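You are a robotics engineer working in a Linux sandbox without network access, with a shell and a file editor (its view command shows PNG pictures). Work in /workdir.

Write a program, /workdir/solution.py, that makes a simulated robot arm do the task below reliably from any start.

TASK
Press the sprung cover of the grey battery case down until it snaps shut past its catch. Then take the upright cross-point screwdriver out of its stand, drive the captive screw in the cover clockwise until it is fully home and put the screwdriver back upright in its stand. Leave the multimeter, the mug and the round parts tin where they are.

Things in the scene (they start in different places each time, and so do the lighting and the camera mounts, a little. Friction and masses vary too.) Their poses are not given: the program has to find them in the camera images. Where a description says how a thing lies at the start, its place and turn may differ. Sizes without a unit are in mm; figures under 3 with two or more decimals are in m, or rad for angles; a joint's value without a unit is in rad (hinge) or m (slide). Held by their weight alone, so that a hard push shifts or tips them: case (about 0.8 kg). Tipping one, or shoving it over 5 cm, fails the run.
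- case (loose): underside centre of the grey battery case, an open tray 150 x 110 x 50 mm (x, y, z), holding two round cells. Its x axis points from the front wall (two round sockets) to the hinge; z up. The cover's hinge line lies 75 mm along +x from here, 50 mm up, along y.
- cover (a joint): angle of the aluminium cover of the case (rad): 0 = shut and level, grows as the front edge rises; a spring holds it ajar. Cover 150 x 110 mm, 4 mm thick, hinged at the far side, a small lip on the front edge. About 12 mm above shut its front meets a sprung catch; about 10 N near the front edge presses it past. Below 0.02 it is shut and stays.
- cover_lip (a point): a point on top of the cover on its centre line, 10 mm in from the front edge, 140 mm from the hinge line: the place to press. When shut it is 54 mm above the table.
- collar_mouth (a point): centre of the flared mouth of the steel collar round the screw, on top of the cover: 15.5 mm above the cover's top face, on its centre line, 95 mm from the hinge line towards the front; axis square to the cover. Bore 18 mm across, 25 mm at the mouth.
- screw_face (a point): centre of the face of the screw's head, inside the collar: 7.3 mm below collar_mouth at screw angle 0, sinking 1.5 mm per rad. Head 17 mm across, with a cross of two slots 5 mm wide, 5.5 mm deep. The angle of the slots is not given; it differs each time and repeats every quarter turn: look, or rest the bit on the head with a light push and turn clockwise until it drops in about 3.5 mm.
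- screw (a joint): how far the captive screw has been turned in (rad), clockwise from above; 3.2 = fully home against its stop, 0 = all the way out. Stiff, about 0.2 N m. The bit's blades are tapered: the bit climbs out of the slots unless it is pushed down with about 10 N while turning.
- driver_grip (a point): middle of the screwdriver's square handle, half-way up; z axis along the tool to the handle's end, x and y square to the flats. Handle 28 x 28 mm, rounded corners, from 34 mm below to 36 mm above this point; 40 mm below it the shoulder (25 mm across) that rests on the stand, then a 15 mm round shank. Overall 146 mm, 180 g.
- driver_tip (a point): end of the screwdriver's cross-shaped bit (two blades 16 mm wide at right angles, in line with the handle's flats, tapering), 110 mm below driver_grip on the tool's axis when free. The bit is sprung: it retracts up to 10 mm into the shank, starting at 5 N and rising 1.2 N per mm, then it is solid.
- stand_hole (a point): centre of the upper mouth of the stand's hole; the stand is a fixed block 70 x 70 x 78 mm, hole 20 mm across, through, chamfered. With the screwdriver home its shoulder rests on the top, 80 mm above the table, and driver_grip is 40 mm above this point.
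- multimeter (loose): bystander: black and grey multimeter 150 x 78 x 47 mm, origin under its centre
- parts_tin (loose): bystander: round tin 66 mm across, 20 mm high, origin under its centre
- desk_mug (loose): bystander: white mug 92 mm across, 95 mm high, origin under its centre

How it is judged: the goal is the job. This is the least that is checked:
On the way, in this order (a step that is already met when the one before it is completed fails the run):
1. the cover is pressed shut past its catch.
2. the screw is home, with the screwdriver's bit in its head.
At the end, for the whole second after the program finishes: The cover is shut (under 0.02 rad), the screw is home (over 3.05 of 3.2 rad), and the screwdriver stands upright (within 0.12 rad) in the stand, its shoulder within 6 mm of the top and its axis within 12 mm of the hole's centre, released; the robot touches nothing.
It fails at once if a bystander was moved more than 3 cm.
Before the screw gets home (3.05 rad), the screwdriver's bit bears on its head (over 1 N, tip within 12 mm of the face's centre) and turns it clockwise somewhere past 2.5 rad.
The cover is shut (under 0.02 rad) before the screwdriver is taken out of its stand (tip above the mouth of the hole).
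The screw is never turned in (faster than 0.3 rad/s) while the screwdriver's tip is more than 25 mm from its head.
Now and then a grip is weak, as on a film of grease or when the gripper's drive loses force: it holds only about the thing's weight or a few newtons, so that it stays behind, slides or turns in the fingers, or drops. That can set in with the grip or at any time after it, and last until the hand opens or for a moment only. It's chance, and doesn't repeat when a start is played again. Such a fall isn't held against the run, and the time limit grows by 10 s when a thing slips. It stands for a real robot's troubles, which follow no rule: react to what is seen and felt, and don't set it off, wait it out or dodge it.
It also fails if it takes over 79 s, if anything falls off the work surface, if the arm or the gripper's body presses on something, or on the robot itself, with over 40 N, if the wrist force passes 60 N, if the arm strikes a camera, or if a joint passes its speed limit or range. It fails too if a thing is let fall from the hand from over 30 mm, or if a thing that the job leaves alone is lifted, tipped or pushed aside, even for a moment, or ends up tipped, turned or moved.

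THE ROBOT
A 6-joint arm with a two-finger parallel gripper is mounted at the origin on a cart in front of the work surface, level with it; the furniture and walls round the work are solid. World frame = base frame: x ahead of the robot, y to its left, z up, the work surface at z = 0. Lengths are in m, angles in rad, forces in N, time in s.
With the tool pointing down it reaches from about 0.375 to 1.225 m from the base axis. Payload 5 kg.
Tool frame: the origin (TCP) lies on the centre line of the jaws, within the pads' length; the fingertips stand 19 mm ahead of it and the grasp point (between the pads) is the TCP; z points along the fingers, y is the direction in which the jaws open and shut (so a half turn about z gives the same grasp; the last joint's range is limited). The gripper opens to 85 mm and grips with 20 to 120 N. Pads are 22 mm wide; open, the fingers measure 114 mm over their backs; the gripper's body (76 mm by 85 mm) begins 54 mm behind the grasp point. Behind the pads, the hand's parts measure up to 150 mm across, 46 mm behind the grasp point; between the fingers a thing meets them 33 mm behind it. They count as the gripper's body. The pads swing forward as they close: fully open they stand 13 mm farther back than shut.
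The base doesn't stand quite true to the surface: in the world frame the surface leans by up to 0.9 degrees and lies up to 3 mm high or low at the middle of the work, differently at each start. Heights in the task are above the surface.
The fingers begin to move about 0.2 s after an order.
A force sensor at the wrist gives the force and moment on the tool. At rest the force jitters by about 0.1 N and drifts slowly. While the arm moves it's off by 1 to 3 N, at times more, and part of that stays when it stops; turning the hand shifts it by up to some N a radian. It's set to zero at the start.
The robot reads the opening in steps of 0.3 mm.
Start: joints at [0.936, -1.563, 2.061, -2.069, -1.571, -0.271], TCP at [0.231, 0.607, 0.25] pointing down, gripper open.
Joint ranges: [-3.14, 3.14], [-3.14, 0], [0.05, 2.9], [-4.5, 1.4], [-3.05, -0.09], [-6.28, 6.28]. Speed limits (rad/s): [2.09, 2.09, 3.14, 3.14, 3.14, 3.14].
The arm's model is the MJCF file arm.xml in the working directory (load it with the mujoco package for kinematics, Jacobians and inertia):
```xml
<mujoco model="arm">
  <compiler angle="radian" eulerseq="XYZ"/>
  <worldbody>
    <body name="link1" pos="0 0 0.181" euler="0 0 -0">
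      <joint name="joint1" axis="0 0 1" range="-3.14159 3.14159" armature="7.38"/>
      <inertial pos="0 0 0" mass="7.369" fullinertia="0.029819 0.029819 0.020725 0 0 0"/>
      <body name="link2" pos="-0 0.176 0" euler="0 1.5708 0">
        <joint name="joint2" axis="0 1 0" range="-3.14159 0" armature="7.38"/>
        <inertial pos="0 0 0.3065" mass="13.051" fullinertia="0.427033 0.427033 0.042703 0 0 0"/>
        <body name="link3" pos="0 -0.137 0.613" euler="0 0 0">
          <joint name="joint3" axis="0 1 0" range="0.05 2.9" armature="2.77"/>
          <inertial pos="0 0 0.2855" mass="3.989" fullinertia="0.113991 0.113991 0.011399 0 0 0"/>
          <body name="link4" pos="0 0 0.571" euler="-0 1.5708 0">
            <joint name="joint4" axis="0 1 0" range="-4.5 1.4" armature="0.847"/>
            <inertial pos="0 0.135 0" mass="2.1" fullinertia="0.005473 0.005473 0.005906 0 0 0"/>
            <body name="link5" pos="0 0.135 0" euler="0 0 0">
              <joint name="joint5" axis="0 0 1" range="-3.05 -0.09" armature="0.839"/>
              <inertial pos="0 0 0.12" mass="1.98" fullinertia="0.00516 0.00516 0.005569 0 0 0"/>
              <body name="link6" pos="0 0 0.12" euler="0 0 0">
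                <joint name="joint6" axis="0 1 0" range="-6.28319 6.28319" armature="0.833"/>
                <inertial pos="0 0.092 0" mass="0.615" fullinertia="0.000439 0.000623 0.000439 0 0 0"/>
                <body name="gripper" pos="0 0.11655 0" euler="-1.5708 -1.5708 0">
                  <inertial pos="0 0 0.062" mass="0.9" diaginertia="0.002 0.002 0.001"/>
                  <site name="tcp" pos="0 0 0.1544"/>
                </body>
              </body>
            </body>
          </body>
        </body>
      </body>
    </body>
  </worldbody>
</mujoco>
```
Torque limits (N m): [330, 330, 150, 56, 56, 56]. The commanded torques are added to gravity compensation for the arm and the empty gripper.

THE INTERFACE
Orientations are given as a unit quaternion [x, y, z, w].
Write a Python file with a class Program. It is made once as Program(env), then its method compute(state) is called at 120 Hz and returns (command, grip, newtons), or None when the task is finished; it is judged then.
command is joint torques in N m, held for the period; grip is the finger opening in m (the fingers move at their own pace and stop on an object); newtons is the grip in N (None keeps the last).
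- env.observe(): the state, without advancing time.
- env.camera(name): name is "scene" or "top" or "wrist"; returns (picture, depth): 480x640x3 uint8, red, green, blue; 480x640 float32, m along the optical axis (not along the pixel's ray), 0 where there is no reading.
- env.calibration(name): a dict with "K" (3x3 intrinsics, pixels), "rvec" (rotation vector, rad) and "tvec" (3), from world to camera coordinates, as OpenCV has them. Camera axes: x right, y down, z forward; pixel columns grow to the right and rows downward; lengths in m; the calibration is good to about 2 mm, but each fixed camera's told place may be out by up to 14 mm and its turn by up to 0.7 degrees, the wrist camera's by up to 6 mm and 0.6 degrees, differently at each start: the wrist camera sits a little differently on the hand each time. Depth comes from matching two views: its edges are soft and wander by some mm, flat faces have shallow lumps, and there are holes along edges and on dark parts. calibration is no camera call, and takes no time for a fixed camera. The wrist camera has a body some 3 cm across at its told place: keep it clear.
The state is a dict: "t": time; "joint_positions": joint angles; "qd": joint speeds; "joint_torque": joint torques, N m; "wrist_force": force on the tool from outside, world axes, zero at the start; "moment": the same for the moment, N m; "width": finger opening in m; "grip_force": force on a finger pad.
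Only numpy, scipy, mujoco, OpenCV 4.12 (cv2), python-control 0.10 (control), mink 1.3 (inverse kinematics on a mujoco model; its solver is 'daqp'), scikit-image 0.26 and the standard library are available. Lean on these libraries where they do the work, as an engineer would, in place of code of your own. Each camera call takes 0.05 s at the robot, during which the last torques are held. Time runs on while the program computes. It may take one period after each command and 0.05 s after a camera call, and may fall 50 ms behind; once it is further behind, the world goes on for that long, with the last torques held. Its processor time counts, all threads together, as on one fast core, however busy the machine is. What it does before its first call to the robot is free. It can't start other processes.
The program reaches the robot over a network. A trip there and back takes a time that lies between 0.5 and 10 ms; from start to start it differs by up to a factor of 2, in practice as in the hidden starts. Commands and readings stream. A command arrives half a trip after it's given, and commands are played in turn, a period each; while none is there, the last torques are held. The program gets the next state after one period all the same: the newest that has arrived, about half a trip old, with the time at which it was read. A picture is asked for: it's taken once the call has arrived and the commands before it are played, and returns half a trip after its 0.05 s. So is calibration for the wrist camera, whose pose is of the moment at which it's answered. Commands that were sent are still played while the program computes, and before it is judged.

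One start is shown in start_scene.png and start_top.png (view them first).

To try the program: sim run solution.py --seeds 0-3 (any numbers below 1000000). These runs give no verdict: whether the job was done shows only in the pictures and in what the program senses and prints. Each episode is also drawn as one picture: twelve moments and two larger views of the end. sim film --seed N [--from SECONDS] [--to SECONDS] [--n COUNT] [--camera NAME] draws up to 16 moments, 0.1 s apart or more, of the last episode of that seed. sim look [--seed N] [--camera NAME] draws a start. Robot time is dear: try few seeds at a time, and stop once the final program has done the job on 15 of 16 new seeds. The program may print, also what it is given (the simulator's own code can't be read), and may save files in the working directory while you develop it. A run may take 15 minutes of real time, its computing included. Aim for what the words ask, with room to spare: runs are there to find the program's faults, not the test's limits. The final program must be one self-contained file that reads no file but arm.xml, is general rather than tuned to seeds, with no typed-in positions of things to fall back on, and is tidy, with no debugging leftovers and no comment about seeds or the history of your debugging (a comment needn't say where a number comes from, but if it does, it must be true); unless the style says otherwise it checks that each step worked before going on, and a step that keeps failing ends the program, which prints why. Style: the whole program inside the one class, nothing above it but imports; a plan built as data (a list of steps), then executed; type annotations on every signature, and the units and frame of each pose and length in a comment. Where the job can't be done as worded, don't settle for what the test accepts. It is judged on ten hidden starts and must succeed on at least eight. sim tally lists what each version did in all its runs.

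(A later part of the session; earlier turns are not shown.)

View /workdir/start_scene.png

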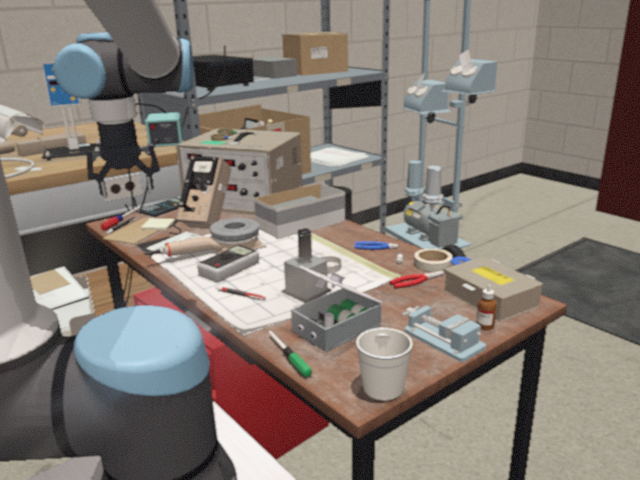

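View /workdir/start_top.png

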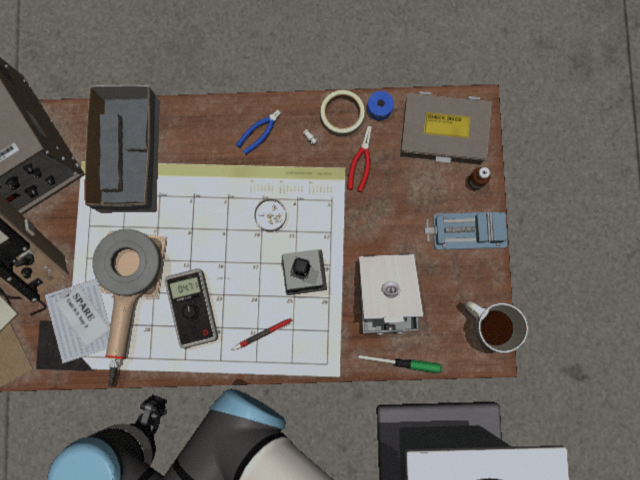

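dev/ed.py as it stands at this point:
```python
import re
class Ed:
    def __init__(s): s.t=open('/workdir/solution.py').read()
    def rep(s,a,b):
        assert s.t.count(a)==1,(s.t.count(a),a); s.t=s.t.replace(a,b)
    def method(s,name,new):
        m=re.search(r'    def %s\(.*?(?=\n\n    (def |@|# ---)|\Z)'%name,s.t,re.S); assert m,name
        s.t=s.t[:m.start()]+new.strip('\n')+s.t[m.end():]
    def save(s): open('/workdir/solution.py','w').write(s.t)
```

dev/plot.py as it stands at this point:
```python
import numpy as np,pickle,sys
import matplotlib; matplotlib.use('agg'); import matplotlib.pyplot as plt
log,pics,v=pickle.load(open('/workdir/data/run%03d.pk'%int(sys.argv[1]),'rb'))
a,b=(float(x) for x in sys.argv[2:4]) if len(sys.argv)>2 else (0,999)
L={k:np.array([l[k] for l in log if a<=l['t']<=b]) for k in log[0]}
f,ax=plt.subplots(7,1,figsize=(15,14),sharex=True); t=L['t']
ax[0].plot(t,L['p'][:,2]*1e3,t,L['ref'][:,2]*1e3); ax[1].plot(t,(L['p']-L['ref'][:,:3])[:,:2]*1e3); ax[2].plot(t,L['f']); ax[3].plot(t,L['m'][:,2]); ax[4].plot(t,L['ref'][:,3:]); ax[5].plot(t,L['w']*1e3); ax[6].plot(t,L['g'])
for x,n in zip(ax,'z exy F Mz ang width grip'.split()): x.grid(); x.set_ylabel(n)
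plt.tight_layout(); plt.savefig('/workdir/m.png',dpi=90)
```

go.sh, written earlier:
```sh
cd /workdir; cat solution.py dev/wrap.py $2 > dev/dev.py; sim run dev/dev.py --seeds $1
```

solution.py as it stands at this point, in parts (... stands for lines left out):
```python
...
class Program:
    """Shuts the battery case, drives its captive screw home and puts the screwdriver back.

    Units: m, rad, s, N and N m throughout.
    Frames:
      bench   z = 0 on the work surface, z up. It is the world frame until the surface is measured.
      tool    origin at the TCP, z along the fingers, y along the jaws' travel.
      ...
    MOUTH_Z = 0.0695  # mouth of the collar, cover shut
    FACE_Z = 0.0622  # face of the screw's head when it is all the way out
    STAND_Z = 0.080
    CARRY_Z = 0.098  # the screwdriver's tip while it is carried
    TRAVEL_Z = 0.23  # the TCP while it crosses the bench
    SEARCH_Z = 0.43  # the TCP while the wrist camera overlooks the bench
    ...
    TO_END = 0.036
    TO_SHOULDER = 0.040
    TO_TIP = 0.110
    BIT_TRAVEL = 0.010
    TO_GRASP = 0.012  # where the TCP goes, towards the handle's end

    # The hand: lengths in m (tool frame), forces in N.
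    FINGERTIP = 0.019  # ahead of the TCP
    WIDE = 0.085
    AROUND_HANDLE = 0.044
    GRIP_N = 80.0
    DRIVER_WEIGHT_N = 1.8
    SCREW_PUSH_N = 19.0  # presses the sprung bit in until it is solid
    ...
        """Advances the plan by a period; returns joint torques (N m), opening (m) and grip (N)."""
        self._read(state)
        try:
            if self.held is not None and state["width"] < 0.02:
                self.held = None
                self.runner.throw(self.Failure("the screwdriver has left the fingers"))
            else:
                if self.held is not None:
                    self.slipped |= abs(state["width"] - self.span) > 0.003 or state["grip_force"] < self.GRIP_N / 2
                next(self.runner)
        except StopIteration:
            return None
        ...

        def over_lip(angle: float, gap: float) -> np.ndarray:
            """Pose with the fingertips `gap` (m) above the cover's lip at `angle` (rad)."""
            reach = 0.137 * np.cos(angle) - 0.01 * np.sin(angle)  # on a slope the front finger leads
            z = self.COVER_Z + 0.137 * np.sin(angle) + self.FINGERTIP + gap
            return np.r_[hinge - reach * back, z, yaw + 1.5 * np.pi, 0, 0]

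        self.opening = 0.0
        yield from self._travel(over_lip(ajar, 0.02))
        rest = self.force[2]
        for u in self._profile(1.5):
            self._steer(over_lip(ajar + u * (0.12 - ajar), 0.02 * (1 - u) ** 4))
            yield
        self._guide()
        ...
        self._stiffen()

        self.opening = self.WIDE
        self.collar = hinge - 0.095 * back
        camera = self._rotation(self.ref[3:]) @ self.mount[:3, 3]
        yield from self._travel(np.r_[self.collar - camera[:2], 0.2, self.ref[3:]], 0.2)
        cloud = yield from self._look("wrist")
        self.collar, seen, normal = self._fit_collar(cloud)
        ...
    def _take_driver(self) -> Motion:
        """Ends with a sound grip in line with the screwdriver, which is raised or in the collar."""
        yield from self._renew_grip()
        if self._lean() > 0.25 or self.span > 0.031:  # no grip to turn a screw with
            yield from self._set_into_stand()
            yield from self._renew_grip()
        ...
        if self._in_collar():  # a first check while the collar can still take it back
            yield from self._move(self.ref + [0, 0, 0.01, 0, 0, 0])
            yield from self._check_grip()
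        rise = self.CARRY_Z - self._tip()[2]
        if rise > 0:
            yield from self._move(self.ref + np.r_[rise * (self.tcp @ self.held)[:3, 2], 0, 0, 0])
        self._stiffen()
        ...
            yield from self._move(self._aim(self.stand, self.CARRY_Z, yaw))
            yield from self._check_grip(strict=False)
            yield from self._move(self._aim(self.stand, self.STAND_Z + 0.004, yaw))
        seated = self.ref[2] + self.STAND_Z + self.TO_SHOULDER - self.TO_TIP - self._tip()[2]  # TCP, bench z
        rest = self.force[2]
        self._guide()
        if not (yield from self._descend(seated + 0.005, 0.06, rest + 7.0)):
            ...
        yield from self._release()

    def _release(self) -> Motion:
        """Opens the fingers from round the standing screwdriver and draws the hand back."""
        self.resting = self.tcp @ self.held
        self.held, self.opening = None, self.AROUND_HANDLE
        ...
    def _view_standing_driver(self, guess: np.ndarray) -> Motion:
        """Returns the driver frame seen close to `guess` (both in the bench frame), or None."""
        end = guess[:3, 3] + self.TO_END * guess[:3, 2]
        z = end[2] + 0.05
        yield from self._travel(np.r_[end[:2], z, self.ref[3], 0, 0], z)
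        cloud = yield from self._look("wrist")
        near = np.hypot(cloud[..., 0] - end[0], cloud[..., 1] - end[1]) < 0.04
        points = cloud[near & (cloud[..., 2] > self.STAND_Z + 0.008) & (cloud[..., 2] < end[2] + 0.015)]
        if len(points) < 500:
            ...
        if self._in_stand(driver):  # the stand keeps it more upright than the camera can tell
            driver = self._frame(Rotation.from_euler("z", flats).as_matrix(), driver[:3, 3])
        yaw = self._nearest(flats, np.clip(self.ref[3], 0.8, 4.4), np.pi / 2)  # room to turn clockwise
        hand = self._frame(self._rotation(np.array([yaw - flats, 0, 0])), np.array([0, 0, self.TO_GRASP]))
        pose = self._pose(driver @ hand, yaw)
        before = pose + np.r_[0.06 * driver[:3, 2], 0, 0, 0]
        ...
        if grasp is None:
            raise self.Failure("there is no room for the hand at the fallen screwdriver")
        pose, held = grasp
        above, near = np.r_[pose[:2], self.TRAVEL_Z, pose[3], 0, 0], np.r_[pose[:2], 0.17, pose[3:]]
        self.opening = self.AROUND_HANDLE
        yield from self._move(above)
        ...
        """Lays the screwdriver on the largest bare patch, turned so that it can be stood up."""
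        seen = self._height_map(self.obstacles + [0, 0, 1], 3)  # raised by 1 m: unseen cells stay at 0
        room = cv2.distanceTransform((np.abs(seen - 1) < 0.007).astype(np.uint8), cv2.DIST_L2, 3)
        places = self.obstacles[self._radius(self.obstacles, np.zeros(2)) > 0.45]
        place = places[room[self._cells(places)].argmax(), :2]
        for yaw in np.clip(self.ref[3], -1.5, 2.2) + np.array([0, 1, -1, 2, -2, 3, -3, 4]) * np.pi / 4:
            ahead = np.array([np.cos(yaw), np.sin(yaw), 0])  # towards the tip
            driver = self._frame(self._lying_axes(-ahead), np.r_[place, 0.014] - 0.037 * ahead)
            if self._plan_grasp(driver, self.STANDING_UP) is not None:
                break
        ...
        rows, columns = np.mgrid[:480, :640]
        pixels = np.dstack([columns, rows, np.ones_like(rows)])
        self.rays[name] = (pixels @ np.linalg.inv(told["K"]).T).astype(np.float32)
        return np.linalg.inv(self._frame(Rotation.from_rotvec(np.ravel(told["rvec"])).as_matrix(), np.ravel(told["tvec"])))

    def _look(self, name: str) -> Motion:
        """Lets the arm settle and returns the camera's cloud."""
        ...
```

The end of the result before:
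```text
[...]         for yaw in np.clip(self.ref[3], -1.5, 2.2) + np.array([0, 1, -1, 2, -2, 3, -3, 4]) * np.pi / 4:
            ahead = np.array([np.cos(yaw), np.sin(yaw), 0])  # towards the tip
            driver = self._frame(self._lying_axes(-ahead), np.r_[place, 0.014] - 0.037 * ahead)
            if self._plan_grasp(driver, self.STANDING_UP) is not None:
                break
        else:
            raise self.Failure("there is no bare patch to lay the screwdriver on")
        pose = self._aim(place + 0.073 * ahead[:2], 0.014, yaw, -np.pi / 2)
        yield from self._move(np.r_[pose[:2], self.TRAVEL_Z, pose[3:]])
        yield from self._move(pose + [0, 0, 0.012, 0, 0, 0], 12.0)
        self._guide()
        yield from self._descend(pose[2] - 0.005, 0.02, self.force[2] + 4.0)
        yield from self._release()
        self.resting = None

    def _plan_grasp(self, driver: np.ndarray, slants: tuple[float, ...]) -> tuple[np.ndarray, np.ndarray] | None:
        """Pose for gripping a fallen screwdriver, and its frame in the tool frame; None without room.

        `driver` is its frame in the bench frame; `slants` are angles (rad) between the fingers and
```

```bash
cd /workdir; cat > dev/e9.py <<'E'
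from ed import Ed
e=Ed()
e.rep("CARRY_Z = 0.098","CARRY_Z = 0.106")
e.rep("    Units: m, rad, s, N and N m throughout.\n","    Units: m, rad, s, N and N m throughout. Places and heights are in the bench frame unless noted.\n")
e.rep("""    WIDE = 0.085
    AROUND_HANDLE = 0.044
""","""    WIDE = 0.085  # the full opening
    AROUND_HANDLE = 0.044  # the opening that just clears the handle
""")
e.rep("    BIT_TRAVEL = 0.010\n    TO_GRASP = 0.012  # where the TCP goes, towards the handle's end\n","    TO_GRASP = 0.012  # where the TCP goes, towards the handle's end\n    BIT_TRAVEL = 0.010  # how far the sprung bit retracts\n")
e.rep("""            if self.held is not None and state["width"] < 0.02:
""","""            if self.held is not None and state["width"] < 0.02:  # m: narrower than the handle
""")
e.rep("""                    self.slipped |= abs(state["width"] - self.span) > 0.003 or state["grip_force"] < self.GRIP_N / 2
""","""                    twisted = abs(state["width"] - self.span) > 0.003  # m
                    self.slipped |= twisted or state["grip_force"] < self.GRIP_N / 2
""")
e.rep("""            reach = 0.137 * np.cos(angle) - 0.01 * np.sin(angle)  # on a slope the front finger leads
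            z = self.COVER_Z + 0.137 * np.sin(angle) + self.FINGERTIP + gap
""","""            lever = 0.137  # m from the hinge, along the cover
            reach = lever * np.cos(angle) - 0.01 * np.sin(angle)  # m; on a slope the front finger leads
            z = self.COVER_Z + lever * np.sin(angle) + self.FINGERTIP + gap
""")
e.rep("        for u in self._profile(1.5):\n","        for u in self._profile(1.5):  # along the lip's arc to 0.12 rad, just above the catch\n")
e.rep("        self.collar = hinge - 0.095 * back\n        camera = self._rotation(self.ref[3:]) @ self.mount[:3, 3]\n","        self.collar = hinge - 0.095 * back  # m, bench x and y\n        camera = self._rotation(self.ref[3:]) @ self.mount[:3, 3]  # m from the TCP, bench axes\n")
e.rep("""self.span > 0.031:  # no grip to turn a screw with""","""self.span > 0.031:  # askew (rad), or across the corners (m)""")
e.rep("        rise = self.CARRY_Z - self._tip()[2]\n","        rise = self.CARRY_Z - self._tip()[2]  # m, along the screwdriver\n")
e.rep("""        seated = self.ref[2] + self.STAND_Z + self.TO_SHOULDER - self.TO_TIP - self._tip()[2]  # TCP, bench z
""","""        # The TCP's height (m, bench z) at which the shoulder meets the stand.
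        seated = self.ref[2] + self.STAND_Z + self.TO_SHOULDER - self.TO_TIP - self._tip()[2]
""")
e.rep("fingers from round the standing screwdriver and draws the hand back.","fingers from round the resting screwdriver and draws the hand back along them.")
e.rep("""        z = end[2] + 0.05
""","""        z = end[2] + 0.05  # m, bench z: the TCP above the handle's end
""")
e.rep("near = np.hypot(cloud[..., 0] - end[0], cloud[..., 1] - end[1]) < 0.04","near = self._radius(cloud, end) < 0.04")
e.rep("""        hand = self._frame(self._rotation(np.array([yaw - flats""","""        # The tool frame in the driver frame, then its pose and the pose 0.06 m back along the axis.
        hand = self._frame(self._rotation(np.array([yaw - flats""")
e.rep("""        above, near = np.r_""","""        # Poses over the grasp (m, bench z): pointing down, then lower and slanted.
        above, near = np.r_""")
e.rep("np.zeros(2)) > 0.45]\n","np.zeros(2)) > 0.45]  # m from the arm's base\n")
e.rep("""            driver = self._frame(self._lying_axes(-ahead)""","""            # The screwdriver as it would lie (m, bench frame), the middle of its length on the place.
            driver = self._frame(self._lying_axes(-ahead)""")
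e.rep("""        return np.linalg.inv(self._frame(Rotation.from_rotvec(np.ravel(told["rvec"])).as_matrix(), np.ravel(told["tvec"])))
""","""        rotation = Rotation.from_rotvec(np.ravel(told["rvec"])).as_matrix()
        return np.linalg.inv(self._frame(rotation, np.ravel(told["tvec"])))
""")
e.save()
E
python dev/e9.py; sed -n '525,$p' solution.py; awk 'length>120{print FILENAME": "FNR": "length}' solution.py
cat > dev/h_home.py <<'E'
    def _turn_to_stop(s):
        yield from super()._turn_to_stop()
        if not hasattr(s,'_x'): s._x=1; s.slipped=True; print('   INJECT slip flag at home')
E
sh dev/go.sh 18-19 dev/h_home.py | grep -v "collar \[\|fit "; python dev/plot.py 20 15 40
```

View /workdir/m.png

```text

        `driver` is its frame in the bench frame; `slants` are angles (rad) between the fingers and
        its axis. Of the slants and places on the handle that the arm can reach, the roomiest is taken.
        """
        lying = self._frame(self._lying_axes(driver[:3, 2]), driver[:3, 3])
        heights = self._height_map(self.obstacles, 1)
        fingers, body = self._hand_outline()
        best, grasp = -0.004, None
        for slant in slants:
            # The TCP's place (m): above the screwdriver's axis, and along it towards the handle's end.
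            for above, along in product((0.011, 0.018), (0.008, -0.006, 0.02, -0.023)):
                tool = lying @ self._frame(self._rotation(np.array([0, slant, 0])), np.array([above, 0, along]))
                room = 0.0  # m, what is lacking under the hand's lowest parts
                for points, wanted in ((fingers, 0.0), (body, 0.008)):
                    points = self._apply(tool, points)
                    room = min(room, (points[:, 2] - heights[self._cells(points)]).min() - wanted)
                pose = self._pose(tool, np.clip(self.ref[3], -1.5, 2.2))
                blocked = slant < 1.0 and along < 0  # the handle's end would meet the knuckles
                if room > best + 0.001 and not blocked and self._reachable(pose):
                    best, grasp = room, (pose, np.linalg.inv(tool) @ driver)
        return grasp

    def _hand_outline(self) -> tuple[np.ndarray, np.ndarray]:
        """Points on the opened fingers and on the rest of the hand (m, tool frame)."""

        def box(x: tuple[float, float], y: tuple[float, float], z: tuple[float, float]) -> np.ndarray:
            """A lattice of points filling the given ranges (m, tool frame)."""
            ticks = (np.linspace(low, high, int((high - low) / 0.006) + 2) for low, high in (x, y, z))
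            return np.stack(np.meshgrid(*ticks), axis=-1).reshape(-1, 3)

        inner = self.AROUND_HANDLE / 2
        finger = box((-0.011, 0.011), (inner, inner + 0.012), (-0.02, self.FINGERTIP - 0.001))
        knuckles = box((-0.018, 0.018), (-inner - 0.025, inner + 0.025), (-0.04, -0.025))
        links = box((-0.018, 0.018), (-0.068, 0.068), (-0.075, -0.04))
        palm = box((-0.038, 0.038), (-0.043, 0.043), (-0.16, -0.054))
        camera = box((-0.02, 0.02), (-0.02, 0.02), (-0.02, 0.02)) + self.mount[:3, 3]
        return np.vstack([finger, finger * [1, -1, 1]]), np.vstack([knuckles, links, palm, camera])

    def _check_grip(self, strict: bool = True) -> Motion:
        """Measures the screwdriver in the hand and returns the cloud; if strict, a slip fails."""
        cloud = yield from self._look("wrist")
        before, self.held = self.held, self._fit_held(cloud)
        moved = np.linalg.norm(self.held[:3, 3] - before[:3, 3])
        tilted = np.linalg.norm(self.held[:3, 2] - before[:3, 2])
        self.slipped |= moved > 0.003 or tilted > 0.05
        if strict and self.slipped:
            raise self.Failure(f"the grip is weak (the screwdriver moved {moved * 1000:.0f} mm and {tilted:.2f} rad)")
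        return cloud

    def _lean(self) -> float:
        """Angle between the held screwdriver and the fingers (rad)."""
        return float(np.arccos(np.clip(-self.held[2, 2], -1, 1)))

    def _tip(self) -> np.ndarray:
        """Where the held screwdriver's tip is, if the bit is not pressed in (m, bench frame)."""
        return self._apply(self.tcp @ self.held, np.array([0, 0, -self.TO_TIP]))

    def _aim(self, place: np.ndarray, z: float, yaw: float, pitch: float = 0.0) -> np.ndarray:
        """Pose that has the screwdriver's tip at `place` and `z` (m, bench frame), `pitch` (rad) off upright."""
        angles = np.array([yaw, pitch - np.arctan2(self.held[0, 2], -self.held[2, 2]), 0.0])
        tip = self._apply(self.held, np.array([0, 0, -self.TO_TIP]))
        return np.r_[np.r_[place, z] - self._rotation(angles) @ tip, angles]

    def _in_collar(self) -> bool:
        """Whether the held screwdriver is upright with its bit inside the collar."""
        tip = self._tip()
        centred = np.linalg.norm(tip[:2] - self.collar) < 0.007
        return bool(centred and tip[2] < self.MOUTH_Z - 0.002 and (self.tcp @ self.held)[2, 2] > np.cos(0.1))

    def _in_stand(self, driver: np.ndarray) -> bool:
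        """Whether this driver frame (in the bench frame) is upright and seated in the stand."""
        shoulder = self._apply(driver, np.array([0, 0, -self.TO_SHOULDER]))
        centred = np.linalg.norm(shoulder[:2] - self.stand) < 0.008
        return bool(centred and abs(shoulder[2] - self.STAND_Z) < 0.004 and driver[2, 2] > np.cos(0.1))

    # ------------------------------------------------------------------ vision

    def _told_frame(self, name: str) -> np.ndarray:
        """The camera's frame in the world frame, as its calibration tells it."""
        told = self.env.calibration(name)
        rows, columns = np.mgrid[:480, :640]
        pixels = np.dstack([columns, rows, np.ones_like(rows)])
        self.rays[name] = (pixels @ np.linalg.inv(told["K"]).T).astype(np.float32)
        rotation = Rotation.from_rotvec(np.ravel(told["rvec"])).as_matrix()
        return np.linalg.inv(self._frame(rotation, np.ravel(told["tvec"])))

    def _look(self, name: str) -> Motion:
        """Lets the arm settle and returns the camera's cloud."""
        yield from self._wait(0.1)
        self.coasting = True  # the last torques are held during the picture, so send calm ones
        yield
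        self.coasting = False
        frame = self.tcp @ self.mount if name == "wrist" else np.linalg.inv(self.bench) @ self._told_frame(name)
        self.picture, depth = self.env.camera(name)
        depth = np.where(depth > 0, depth, np.float32("nan"))
        return cv2.transform(self.rays[name] * depth[..., None], frame[:3])

    def _find_stand(self, cloud: np.ndarray) -> np.ndarray:
        """Place (m, bench x and y) of a small top at the handle's height, ringed by the stand's top."""
        best, place = 0.4, None
        end = self.STAND_Z + self.TO_SHOULDER + self.TO_END
        for blob in self._blobs(cloud, np.abs(cloud[..., 2] - end) < 0.02, 40, 600):
            centre = np.median(blob[:, :2], axis=0)
            radius = self._radius(cloud, centre)
            share = np.mean(np.abs(cloud[(radius > 0.024) & (radius < 0.034), 2] - self.STAND_Z) < 0.01)
            if share > best:
                best, place = share, centre.astype(float)
        if place is None:
            raise self.Failure("no screwdriver is seen in a stand")
        return place

    def _find_cover(self, cloud: np.ndarray) -> np.ndarray:
        """Middle (m, bench x and y) and yaw (rad) of the sloping face that is most like the cover."""
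        normals = np.cross(np.gradient(cloud, axis=0), np.gradient(cloud, axis=1))
        slope = np.arctan2(np.hypot(normals[..., 0], normals[..., 1]), np.abs(normals[..., 2]))
        ramp = (slope > 0.15) & (slope < 1.0) & (np.abs(cloud[..., 2] - 0.11) < 0.06)
        best, cover = 0.06, None
        for blob in self._blobs(cloud, self._opened(ramp, 5), 800, 8000):
            centre, normal = self._fit_plane(blob, 0.003)
            yaw, angle = np.arctan2(normal[1], normal[0]), np.arccos(normal[2])
            local = (blob - centre) @ Rotation.from_euler("ZY", [yaw, angle]).as_matrix()
            size = np.ptp(np.percentile(local[np.abs(local[:, 2]) < 0.004, :2], [1, 99], axis=0), axis=0)
            # Smoothing takes some 5 mm off each edge.
            misfit = np.abs(size - [0.14, 0.10]).sum() + abs(centre[2] - self.COVER_Z - 0.075 * np.sin(angle))
            if misfit < best:
                best, cover = misfit, np.r_[centre[:2], yaw]
        if cover is None:
            raise self.Failure("no raised cover is seen")
        return cover

    def _find_driver(self, cloud: np.ndarray) -> np.ndarray | None:
        """Driver frame (in the bench frame) fitted to something black that is new on the bench."""
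        on_bench = (np.abs(cloud[..., 2] - 0.1) < 0.11) & (self._radius(cloud, (self.stand + self.collar) / 2) < 0.36)
        points = cloud[on_bench]
        known = self._height_map(self.scenery, 5)[self._cells(points)]
        grey = self.picture[on_bench].max(axis=1)
        fresh = points[points[:, 2] > known + 0.007].astype(float)
        dark = points[(points[:, 2] > known + 0.007) & (grey < 0.6 * np.median(grey))].astype(float)
        count, labels = cv2.connectedComponents(self._opened(self._height_map(dark, 2) > 0.018, 5).astype(np.uint8))
        best, found = 0.7, None
        for label in range(1, count):
            handle = dark[labels[self._cells(dark)] == label]
            if len(handle) < 150:
                continue
            centre = handle.mean(axis=0)
            longest = np.linalg.svd(handle[::4] - centre, full_matrices=False)[2][0]
            in_line = np.linalg.norm(np.cross(fresh - centre, longest), axis=1) < 0.025
            near = fresh[in_line & (np.linalg.norm(fresh - centre, axis=1) < 0.13)]
            end = handle[handle[:, 2] > handle[:, 2].max() - 0.008].mean(axis=0) - [0, 0, self.TO_END]
            turns = (0.0, np.pi / 4) if end[2] > self.TO_TIP - 0.02 else ()  # high enough to be standing
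            guesses = [self._frame(Rotation.from_euler("z", turn).as_matrix(), end) for turn in turns]
            for axis in (longest, -longest):
                axes = self._lying_axes(axis)
                slid = [self._frame(axes, centre + axes @ [-0.01, 0, s]) for s in np.arange(-0.02, 0.03, 0.005)]
                gaps = [np.abs(self._driver_distance(self._apply(np.linalg.inv(g), near[::4]))).mean() for g in slid]
                guesses.append(slid[np.argmin(gaps)])
            driver, share = self._fit_driver(near, guesses, False, 0.0025)
            local = self._apply(np.linalg.inv(driver), near)
            on_shank = (local[:, 2] < -0.05) & (self._driver_distance(local) < 0.003)
            if share > best and (driver[2, 3] > self.TO_TIP - 0.02 or on_shank.sum() > 30):
                best, found = share, driver
        if found is not None:
            # Soft edges leave readings in mid-air, where the height jumps from pixel to pixel.
            jump = cv2.morphologyEx(self._smooth(cloud, 3)[..., 2], cv2.MORPH_GRADIENT, np.ones((3, 3), np.uint8))
            points = points[jump[on_bench] < 0.04]
            self.obstacles = points[self._driver_distance(self._apply(np.linalg.inv(found), points)) > 0.008]
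        return found

    def _fit_table(self, cloud: np.ndarray, tolerance: float) -> tuple[np.ndarray, np.ndarray]:
        """A point (m) on the work surface and its normal, in the bench frame; `tolerance` in m."""
        points = self._smooth(cloud, 9)[4::9, 4::9]
        return self._fit_plane(points[np.abs(points[..., 2]) < 0.04], tolerance)

    def _fit_stand(self, cloud: np.ndarray, point: np.ndarray, normal: np.ndarray) -> np.ndarray:
        """Middle of the stand's top (m, bench frame), given the table's plane in the same cloud."""
        height = (cloud - point) @ normal
        near = self._radius(cloud, self.stand) < 0.085
        band = near & (np.abs(height - self.STAND_Z) < 0.006)
        if band.sum() < 1000:
            raise self.Failure("the wrist camera does not see the stand")
        face = near & (np.abs(height - np.median(height[band])) < 0.002)
        top = self._largest_blob(cloud, face & (cv2.medianBlur(face.astype(np.uint8), 5) > 0))
        centre, size, _ = cv2.minAreaRect(top[:, :2].copy())
        if np.abs(np.array(size) - 0.07).max() > 0.005:
            raise self.Failure("the stand's top does not look 70 mm square")
        mean = top.mean(axis=0, dtype=float)
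        return np.r_[centre, mean[2] - (centre - mean[:2]) @ normal[:2]]

    def _fit_cover(self, cloud: np.ndarray) -> tuple[np.ndarray, float, float]:
        """Middle of the hinge (m, bench x and y), the case's yaw and the cover's angle (rad)."""
        radius = self._radius(cloud, self.cover[:2])
        raised = (cloud[..., 2] > self.HINGE_Z) & (cloud[..., 2] < 0.18)
        centre, normal = self._fit_plane(cloud[raised & (radius < 0.05)], 0.001)
        angle = np.arccos(normal[2])
        yaw = np.arctan2(normal[1], normal[0]) if angle > 0.2 else self.cover[2]
        axes = Rotation.from_euler("ZY", [yaw, angle]).as_matrix()
        local = (cloud - centre) @ axes  # x down the slope, z out of the cover
        face = self._largest_blob(local, raised & (radius < 0.12) & (np.abs(local[..., 2]) < 0.002))
        right, left = np.percentile(face[:, 1], [0.5, 99.5])
        if abs(left - right - 0.11) > 0.012:
            raise self.Failure("the sloping face is not as wide as the cover")
        middle = (left + right) / 2
        front = np.percentile(face[np.abs(face[:, 1] - middle) > 0.03, 0], 0.5)  # beside the lip
        self.cover[2] = yaw
        return (centre + axes @ [front + 0.15, middle, -0.004])[:2], yaw, angle

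    def _fit_collar(self, cloud: np.ndarray) -> tuple[np.ndarray, float, np.ndarray]:
        """The collar's axis (m, bench x and y), and the height (m) and normal of the cover round it."""
        points = cloud[(self._radius(cloud, self.collar) < 0.05) & (np.abs(cloud[..., 2] - 0.065) < 0.02)]
        centre, normal = self._fit_plane(points, 0.001)
        at_mouth = np.abs((points - centre) @ normal - (self.MOUTH_Z - self.COVER_Z)) < 0.003
        rim = points[at_mouth & (self._radius(points, self.collar) < 0.028), :2].astype(float)
        if len(rim) < 50:
            raise self.Failure("no collar is seen on a shut cover")

        def misfit(axis: np.ndarray) -> np.ndarray:
            """Distances (m) of the rim's points from a ring round `axis` (m, bench x and y)."""
            return np.linalg.norm(rim - axis, axis=1) - 0.013

        return least_squares(misfit, rim.mean(axis=0), loss="soft_l1", f_scale=0.001).x, centre[2], normal

    def _fit_held(self, cloud: np.ndarray) -> np.ndarray:
        """Driver frame in the tool frame; fitted to what shows between the fingers."""
        cloud = cloud[::2, ::2]
        points = self._apply(np.linalg.inv(self.tcp), cloud[cloud[..., 2] > self.STAND_Z + 0.007])
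        between = (np.abs(points[:, 1]) < 0.009) & (points[:, 2] > -0.045) & (np.linalg.norm(points, axis=1) < 0.17)
        points = points[between]
        if len(points) < 100:
            raise self.Failure("the screwdriver is not seen in the hand")
        held, share = self._fit_driver(points, [self.held], True)
        if share < 0.75:
            slid = self.held[:3, 3] - 0.015 * self.held[:3, 2]
            swings = [Rotation.from_euler("y", angle).as_matrix() for angle in (0.0, -0.4, 0.4)]
            guesses = [self._frame(swing @ self.held[:3, :3], slid) for swing in swings]
            held, share = self._fit_driver(points, [held] + guesses, True)
        return held

    def _fit_driver(
        self, points: np.ndarray, guesses: list[np.ndarray], pinched: bool, tolerance: float = 0.0015
< truncated lines 240-290 >
...orm(normals, axis=1)
        inside = close[:, close.sum(axis=0).argmax()]
        for _ in range(4):
            centre = points[inside].mean(axis=0)
            normal = np.linalg.svd(points[inside] - centre, full_matrices=False)[2][2]
            inside = np.abs((points - centre) @ normal) < tolerance
        return centre, normal * np.sign(normal[2])

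    def _flatten_scenery(self, centre: np.ndarray, yaw: float, half: tuple[float, float], z: float) -> None:
        """Sets a rectangle of the scenery to height `z`: `centre` and `half` sizes in m, bench frame."""
        local = (self.scenery - np.r_[centre, 0]) @ Rotation.from_euler("z", yaw).as_matrix()
        self.scenery[np.all(np.abs(local[:, :2]) < half, axis=1), 2] = z

    def _cells(self, points: np.ndarray) -> tuple[np.ndarray, np.ndarray]:
        """Height-map indices of points (m, bench frame)."""
        cells = np.clip((points[:, :2] - self.stand) / self.CELL + self.CELLS / 2, 0, self.CELLS - 1).astype(int)
        return cells[:, 0], cells[:, 1]

    def _height_map(self, points: np.ndarray, spread: int) -> np.ndarray:
        """Greatest height (m, bench z) of the points within squares of `spread` cells."""
        heights = np.zeros((self.CELLS, self.CELLS), np.float32)
        np.maximum.at(heights, self._cells(points), points[:, 2].astype(np.float32))
        return cv2.dilate(heights, np.ones((spread, spread), np.uint8))

    @staticmethod
    def _smooth(cloud: np.ndarray, size: int) -> np.ndarray:
        """Averages a cloud over squares of `size` pixels, which also fills small holes."""
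        seen = np.isfinite(cloud[..., 2])
        share = cv2.blur(seen.astype(np.float32), (size, size))
        total = cv2.blur(np.where(seen[..., None], cloud, np.float32(0)), (size, size))
        return total / np.where(share > 0.3, share, np.float32("nan"))[..., None]

    @staticmethod
    def _opened(mask: np.ndarray, size: int) -> np.ndarray:
        """The mask without its parts that are thinner than `size` pixels."""
        return cv2.morphologyEx(mask.astype(np.uint8), cv2.MORPH_OPEN, np.ones((size, size), np.uint8)) > 0

    @staticmethod
    def _blobs(cloud: np.ndarray, mask: np.ndarray, least: int, most: int) -> list[np.ndarray]:
        """The points of each connected part of the mask that has from `least` to `most` pixels."""
        count, labels, stats, _ = cv2.connectedComponentsWithStats(mask.astype(np.uint8), connectivity=4)
        return [cloud[labels == i] for i in range(1, count) if least <= stats[i, cv2.CC_STAT_AREA] <= most]

    def _largest_blob(self, cloud: np.ndarray, mask: np.ndarray) -> np.ndarray:
        """The points of the mask's largest connected part."""
        blobs = self._blobs(cloud, mask, 500, mask.size)
        if not blobs:
            raise self.Failure("a face that should be in view is not")
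        return max(blobs, key=len)

    @staticmethod
    def _radius(points: np.ndarray, place: np.ndarray) -> np.ndarray:
        """Level distances (m) of points from `place` (m, x and y in the same frame)."""
        return np.hypot(points[..., 0] - float(place[0]), points[..., 1] - float(place[1]))

    # ------------------------------------------------------------------ motion

    def _travel(self, goal: np.ndarray, over: float = TRAVEL_Z) -> Motion:
        """Takes the empty hand to the pose `goal`, crossing at a height of `over` (m, bench z) or more."""
        self._stiffen()
        if self.ref[2] < over - 0.001:
            yield from self._move(np.r_[self.ref[:2], over, self.ref[3:]])
        if np.abs(self.ref[4:] - goal[4:]).max() > 0.3:  # swinging a leaning hand round would race the joints
            yield from self._move(np.r_[self.ref[:4], 0, 0])
        yield from self._move(np.r_[goal[:2], max(over, goal[2]), goal[3:]])
        if goal[2] < over:
            yield from self._move(goal)

    def _move(self, goal: np.ndarray, limit: float = 28.0) -> Motion:
        """Goes straight to the pose `goal`; fails if the force on the hand grows by `limit` (N)."""
        start, rest = self.ref, self.force
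        way = goal - start
        length, turn, tilt = np.linalg.norm(way[:3]), abs(way[3]), np.abs(way[4:]).max()
        # The time that keeps each distance (m, rad, rad) within a top speed and acceleration.
        limits = ((length, 0.5 if self.held is None else 0.35, 1.5), (turn, 2.3, 8.0), (tilt, 1.0, 4.0))
        duration = max(max(1.875 * size / speed, np.sqrt(5.8 * size / accel)) for size, speed, accel in limits)
        for u in self._profile(duration):
            self._steer(start + u * way)
            yield
            if np.linalg.norm(self.force - rest) > limit and np.linalg.norm(self.force) > np.linalg.norm(rest):
                raise self.Failure("the hand ran into something")
        yield from self._wait(0.0)

    def _descend(self, z: float, speed: float, limit: float) -> Motion:
        """Lowers the TCP to `z` (m, bench) at `speed` (m/s); True if the upward force passes `limit` (N) first."""
        over = 0
        while self.ref[2] > z + 1e-5 and over < 2:
            down = min(speed, -self.rate[2] + 0.5 * self.DT, np.sqrt(self.ref[2] - z))
            self._steer(self.ref - [0, 0, down * self.DT, 0, 0, 0])
            yield
            over = over + 1 if self.force[2] > limit else 0
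        yield from self._wait(0.0)
        return over >= 2

    def _spin(self, speed: float) -> None:
        """One period of turning the hand about the collar's axis, towards `speed` (rad/s, clockwise)."""
        turn = np.clip(-speed, self.rate[3] - 5 * self.DT, self.rate[3] + 10 * self.DT) * self.DT
        x, y = self.ref[:2] - self.collar
        self._steer(self.ref + turn * np.array([-y, x, 0, 1, 0, 0]))

    def _ramp_push(self, newtons: float) -> Motion:
        """Frees the hand's height and changes its downward push smoothly to `newtons`."""
        start, self.springs = self.push, self.PUSHING
        yield from self._wait(0.0)
        for u in self._profile(0.6):
            self.push = start + u * (newtons - start)
            yield
        yield from self._wait(0.4)

    def _halt(self) -> Motion:
        """Brings an interrupted motion to rest and takes off any push."""
        rate = self.rate
        for share in np.linspace(1, 0, 15):
            self._steer(self.ref + share * rate * self.DT)
            yield
        if self.push and self.held is not None:
            yield from self._ramp_push(self.REST_PUSH_N)
        if self.push:
            self._guide()

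    def _wait(self, duration: float) -> Motion:
        """Holds the commanded pose for `duration` (s)."""
        self.rate, self.accel = np.zeros(6), np.zeros(6)
        for _ in range(round(duration / self.DT)):
            yield

    def _guide(self) -> None:
        """Holds the hand's height without a push, and lets it yield sideways."""
        if self.springs is self.PUSHING:
            self.ref = np.r_[self.ref[:2], self.tcp[2, 3], self.ref[3:]]
        self.springs, self.push = self.GUIDED, 0.0

    def _stiffen(self) -> None:
        """Makes all axes stiff, at the place to which the soft ones have yielded."""
        self.ref = np.r_[np.where(np.isnan(self.springs), self.ref[:3], self.tcp[:3, 3]), self.ref[3:]]
        self.springs, self.push = self.STIFF, 0.0

    def _steer(self, pose: np.ndarray) -> None:
        """Makes `pose` the commanded pose of this period."""
        rate = (pose - self.ref) / self.DT
        self.ref, self.rate, self.accel = pose, rate, (rate - self.rate) / self.DT

    def _profile(self, duration: float) -> np.ndarray:
        """Minimum-jerk progress from 0 to 1 over `duration` (s), one value per period."""
        u = np.linspace(0, 1, int(duration / self.DT) + 4)[1:]
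        return u**3 * (10 - 15 * u + 6 * u**2)

    def _reachable(self, pose: np.ndarray) -> bool:
        """Whether the arm can take this pose, well within its joints' ranges and clear of the bench."""
        target = self.bench @ self._frame(self._rotation(pose[3:]), pose[:3])
        start = self.data.qpos.copy()
        start[5] -= pose[3] - self.ref[3]
        arm = mink.Configuration(self.model, start)
        task = mink.FrameTask("tcp", "site", position_cost=1.0, orientation_cost=0.3, gain=0.4, lm_damping=0.1)
        task.set_target(mink.SE3.from_matrix(target))
        for _ in range(25):
            arm.integrate_inplace(mink.solve_ik(arm, [task], 1.0, "daqp", 1e-4), 1.0)
        margin = np.abs(arm.q[:, None] - self.model.jnt_range).min()  # rad
        wrist = arm.data.body("link6").xpos  # m, world frame; the base joint races when it is near the axis
        return bool(np.linalg.norm(task.compute_error(arm)) < 0.003 and margin > 0.1 and np.hypot(*wrist[:2]) > 0.28)

    # ------------------------------------------------------------------ control

    def _read(self, state: dict) -> None:
        """Takes in a state: the tool frame, force (N) and moment (N m), all in the bench frame."""
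        self.state = state
        self.data.qpos[:], self.data.qvel[:] = state["joint_positions"], state["qd"]
        mujoco.mj_forward(self.model, self.data)
        site = self.data.site("tcp")
        self.tcp = np.linalg.inv(self.bench) @ self._frame(site.xmat.reshape(3, 3), site.xpos)
        self.force = state["wrist_force"] @ self.bench[:3, :3]
        self.moment = state["moment"] @ self.bench[:3, :3]

    def _rebase(self, frame: np.ndarray) -> None:
        """Moves the bench frame to `frame` (given in the present bench frame) without moving the arm."""
        self.bench = self.bench @ frame
        self.ref = self._pose(np.linalg.inv(frame) @ self._frame(self._rotation(self.ref[3:]), self.ref[:3]), self.ref[3])
        self._read(self.state)

    def _joint_torques(self) -> np.ndarray:
        """Cartesian impedance control about the commanded pose; returns joint torques (N m)."""
        linear, angular, response = np.zeros((3, 6)), np.zeros((3, 6)), np.zeros((6, 6))
        mujoco.mj_jacSite(self.model, self.data, linear, angular, self.model.site("tcp").id)
        jacobian = np.vstack([self.bench[:3, :3].T @ linear, self.bench[:3, :3].T @ angular])
        wrench = np.zeros(6)  # at the TCP, bench frame
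        wrench[2] = (0.0 if self.held is None else self.DRIVER_WEIGHT_N) - self.push
        if self.coasting:
            return jacobian.T @ wrench + self.trim

        mujoco.mj_solveM(self.model, self.data, response, jacobian)
        mobility = response @ jacobian.T  # the inverse of the inertia felt at the TCP
        to_twist = np.eye(6)  # from a pose's rates to linear and angular velocity
        roll_axis, pitch_axis, _ = Rotation.from_euler("ZY", self.ref[3:5]).as_matrix().T
        to_twist[3:, 3:] = np.c_[[0, 0, 1], pitch_axis, roll_axis]
        twist = Rotation.from_matrix(self._rotation(self.ref[3:]) @ self.tcp[:3, :3].T).as_rotvec()
        error = np.r_[self.ref[:3] - self.tcp[:3, 3], twist]
        lag = to_twist @ self.rate - jacobian @ self.data.qvel

        springs = np.r_[self.springs, self.STIFF]
        stiff = np.isnan(springs)
        inertia = np.linalg.inv(mobility[np.ix_(stiff, stiff)])
        feedback = springs * error + self.SOFT_DAMPING * lag
        feedback[stiff] = inertia @ (self.BANDWIDTH**2 * error + self.DAMPING * lag)[stiff]
        if stiff.all() and not self.rate.any():
            self.trim += self.INTEGRAL * self.DT * self.BANDWIDTH**2 * jacobian.T @ inertia @ error
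        wrench += feedback + np.linalg.solve(mobility, to_twist @ self.accel)
        return jacobian.T @ wrench + self.trim + self.data.qfrc_bias

    # ------------------------------------------------------------------ geometry

    @staticmethod
    def _rotation(angles: np.ndarray) -> np.ndarray:
        """The tool's axes in the bench frame, for a pose's yaw, pitch and roll (rad)."""
        return Rotation.from_euler("ZYX", angles).as_matrix() * [1, -1, -1]

    def _pose(self, tool: np.ndarray, yaw: float) -> np.ndarray:
        """The pose of a tool frame (in the bench frame), wound to within half a turn of `yaw` (rad)."""
        angles = Rotation.from_matrix(tool[:3, :3] * [1, -1, -1]).as_euler("ZYX")
        return np.r_[tool[:3, 3], self._nearest(angles[0], yaw, 2 * np.pi), angles[1:]]

    @staticmethod
    def _lying_axes(axis: np.ndarray) -> np.ndarray:
        """Axes in the bench frame with z along `axis`, y level and x upwards."""
        across = np.cross(axis, [0, 0, 1]) / np.hypot(*axis[:2])
        return np.c_[np.cross(across, axis), across, axis]

    @staticmethod
    def _nearest(angle: float, target: float, period: float) -> float:
        """`angle` plus the whole number of periods that brings it nearest to `target` (all in rad)."""
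        return angle + period * round((target - angle) / period)

    @staticmethod
    def _frame(rotation: np.ndarray, origin: np.ndarray) -> np.ndarray:
        """The frame with these axes and this origin (m)."""
        frame = np.eye(4)
        frame[:3, :3], frame[:3, 3] = rotation, origin
        return frame

    @staticmethod
    def _apply(frame: np.ndarray, points: np.ndarray) -> np.ndarray:
        """Takes points (m) from a frame into the frame in which it is given."""
        return points @ frame[:3, :3].T + frame[:3, 3]
solution.py: 789: 124
solution.py: 990: 122
seed 18: ran (38.03 s, 0.13 s of it while the program computed)
  peaks (forces smoothed over 0.04 s; joint_speed as a share of its limit): {'wrist_N': 21.84, 'joint_speed': 0.72}
  printed:
    /workdir/data/run021.pk
      0.1 s  done: find the case and the stand
      4.6 s  done: calibrate the wrist's sensors
     11.6 s  done: shut the cover
     15.2 s  done: take the screwdriver
             the screw stopped at 0.31 N m, reckoned 3.76 rad in
       INJECT slip flag at home
     25.2 s  could not drive the screw home: the grip is weak (the screwdriver moved 0 mm and 0.00 rad)
             the screw stopped at 0.37 N m, reckoned 3.98 rad in
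     30.6 s  done: drive the screw home
     31.6 s  done: lift the bit out
     36.6 s  done: put the screwdriver back
seed 19: ran (35.58 s, 0.12 s of it while the program computed)
  peaks (forces smoothed over 0.04 s; joint_speed as a share of its limit): {'wrist_N': 23.05, 'joint_speed': 0.72}
  printed:
    /workdir/data/run020.pk
      0.1 s  done: find the case and the stand
      4.8 s  done: calibrate the wrist's sensors
     11.5 s  done: shut the cover
     15.2 s  done: take the screwdriver
             the screw stopped at 0.30 N m, reckoned 3.47 rad in
       INJECT slip flag at home
     22.9 s  could not drive the screw home: the grip is weak (the screwdriver moved 0 mm and 0.00 rad)
             the screw stopped at 0.36 N m, reckoned 3.70 rad in
     28.3 s  done: drive the screw home
     29.2 s  done: lift the bit out
     34.2 s  done: put the screwdriver back
seed 18 drawn, picture: /workdir/pics/film_30_18.png
seed 19 drawn, picture: /workdir/pics/film_30_19.png
2 run
```

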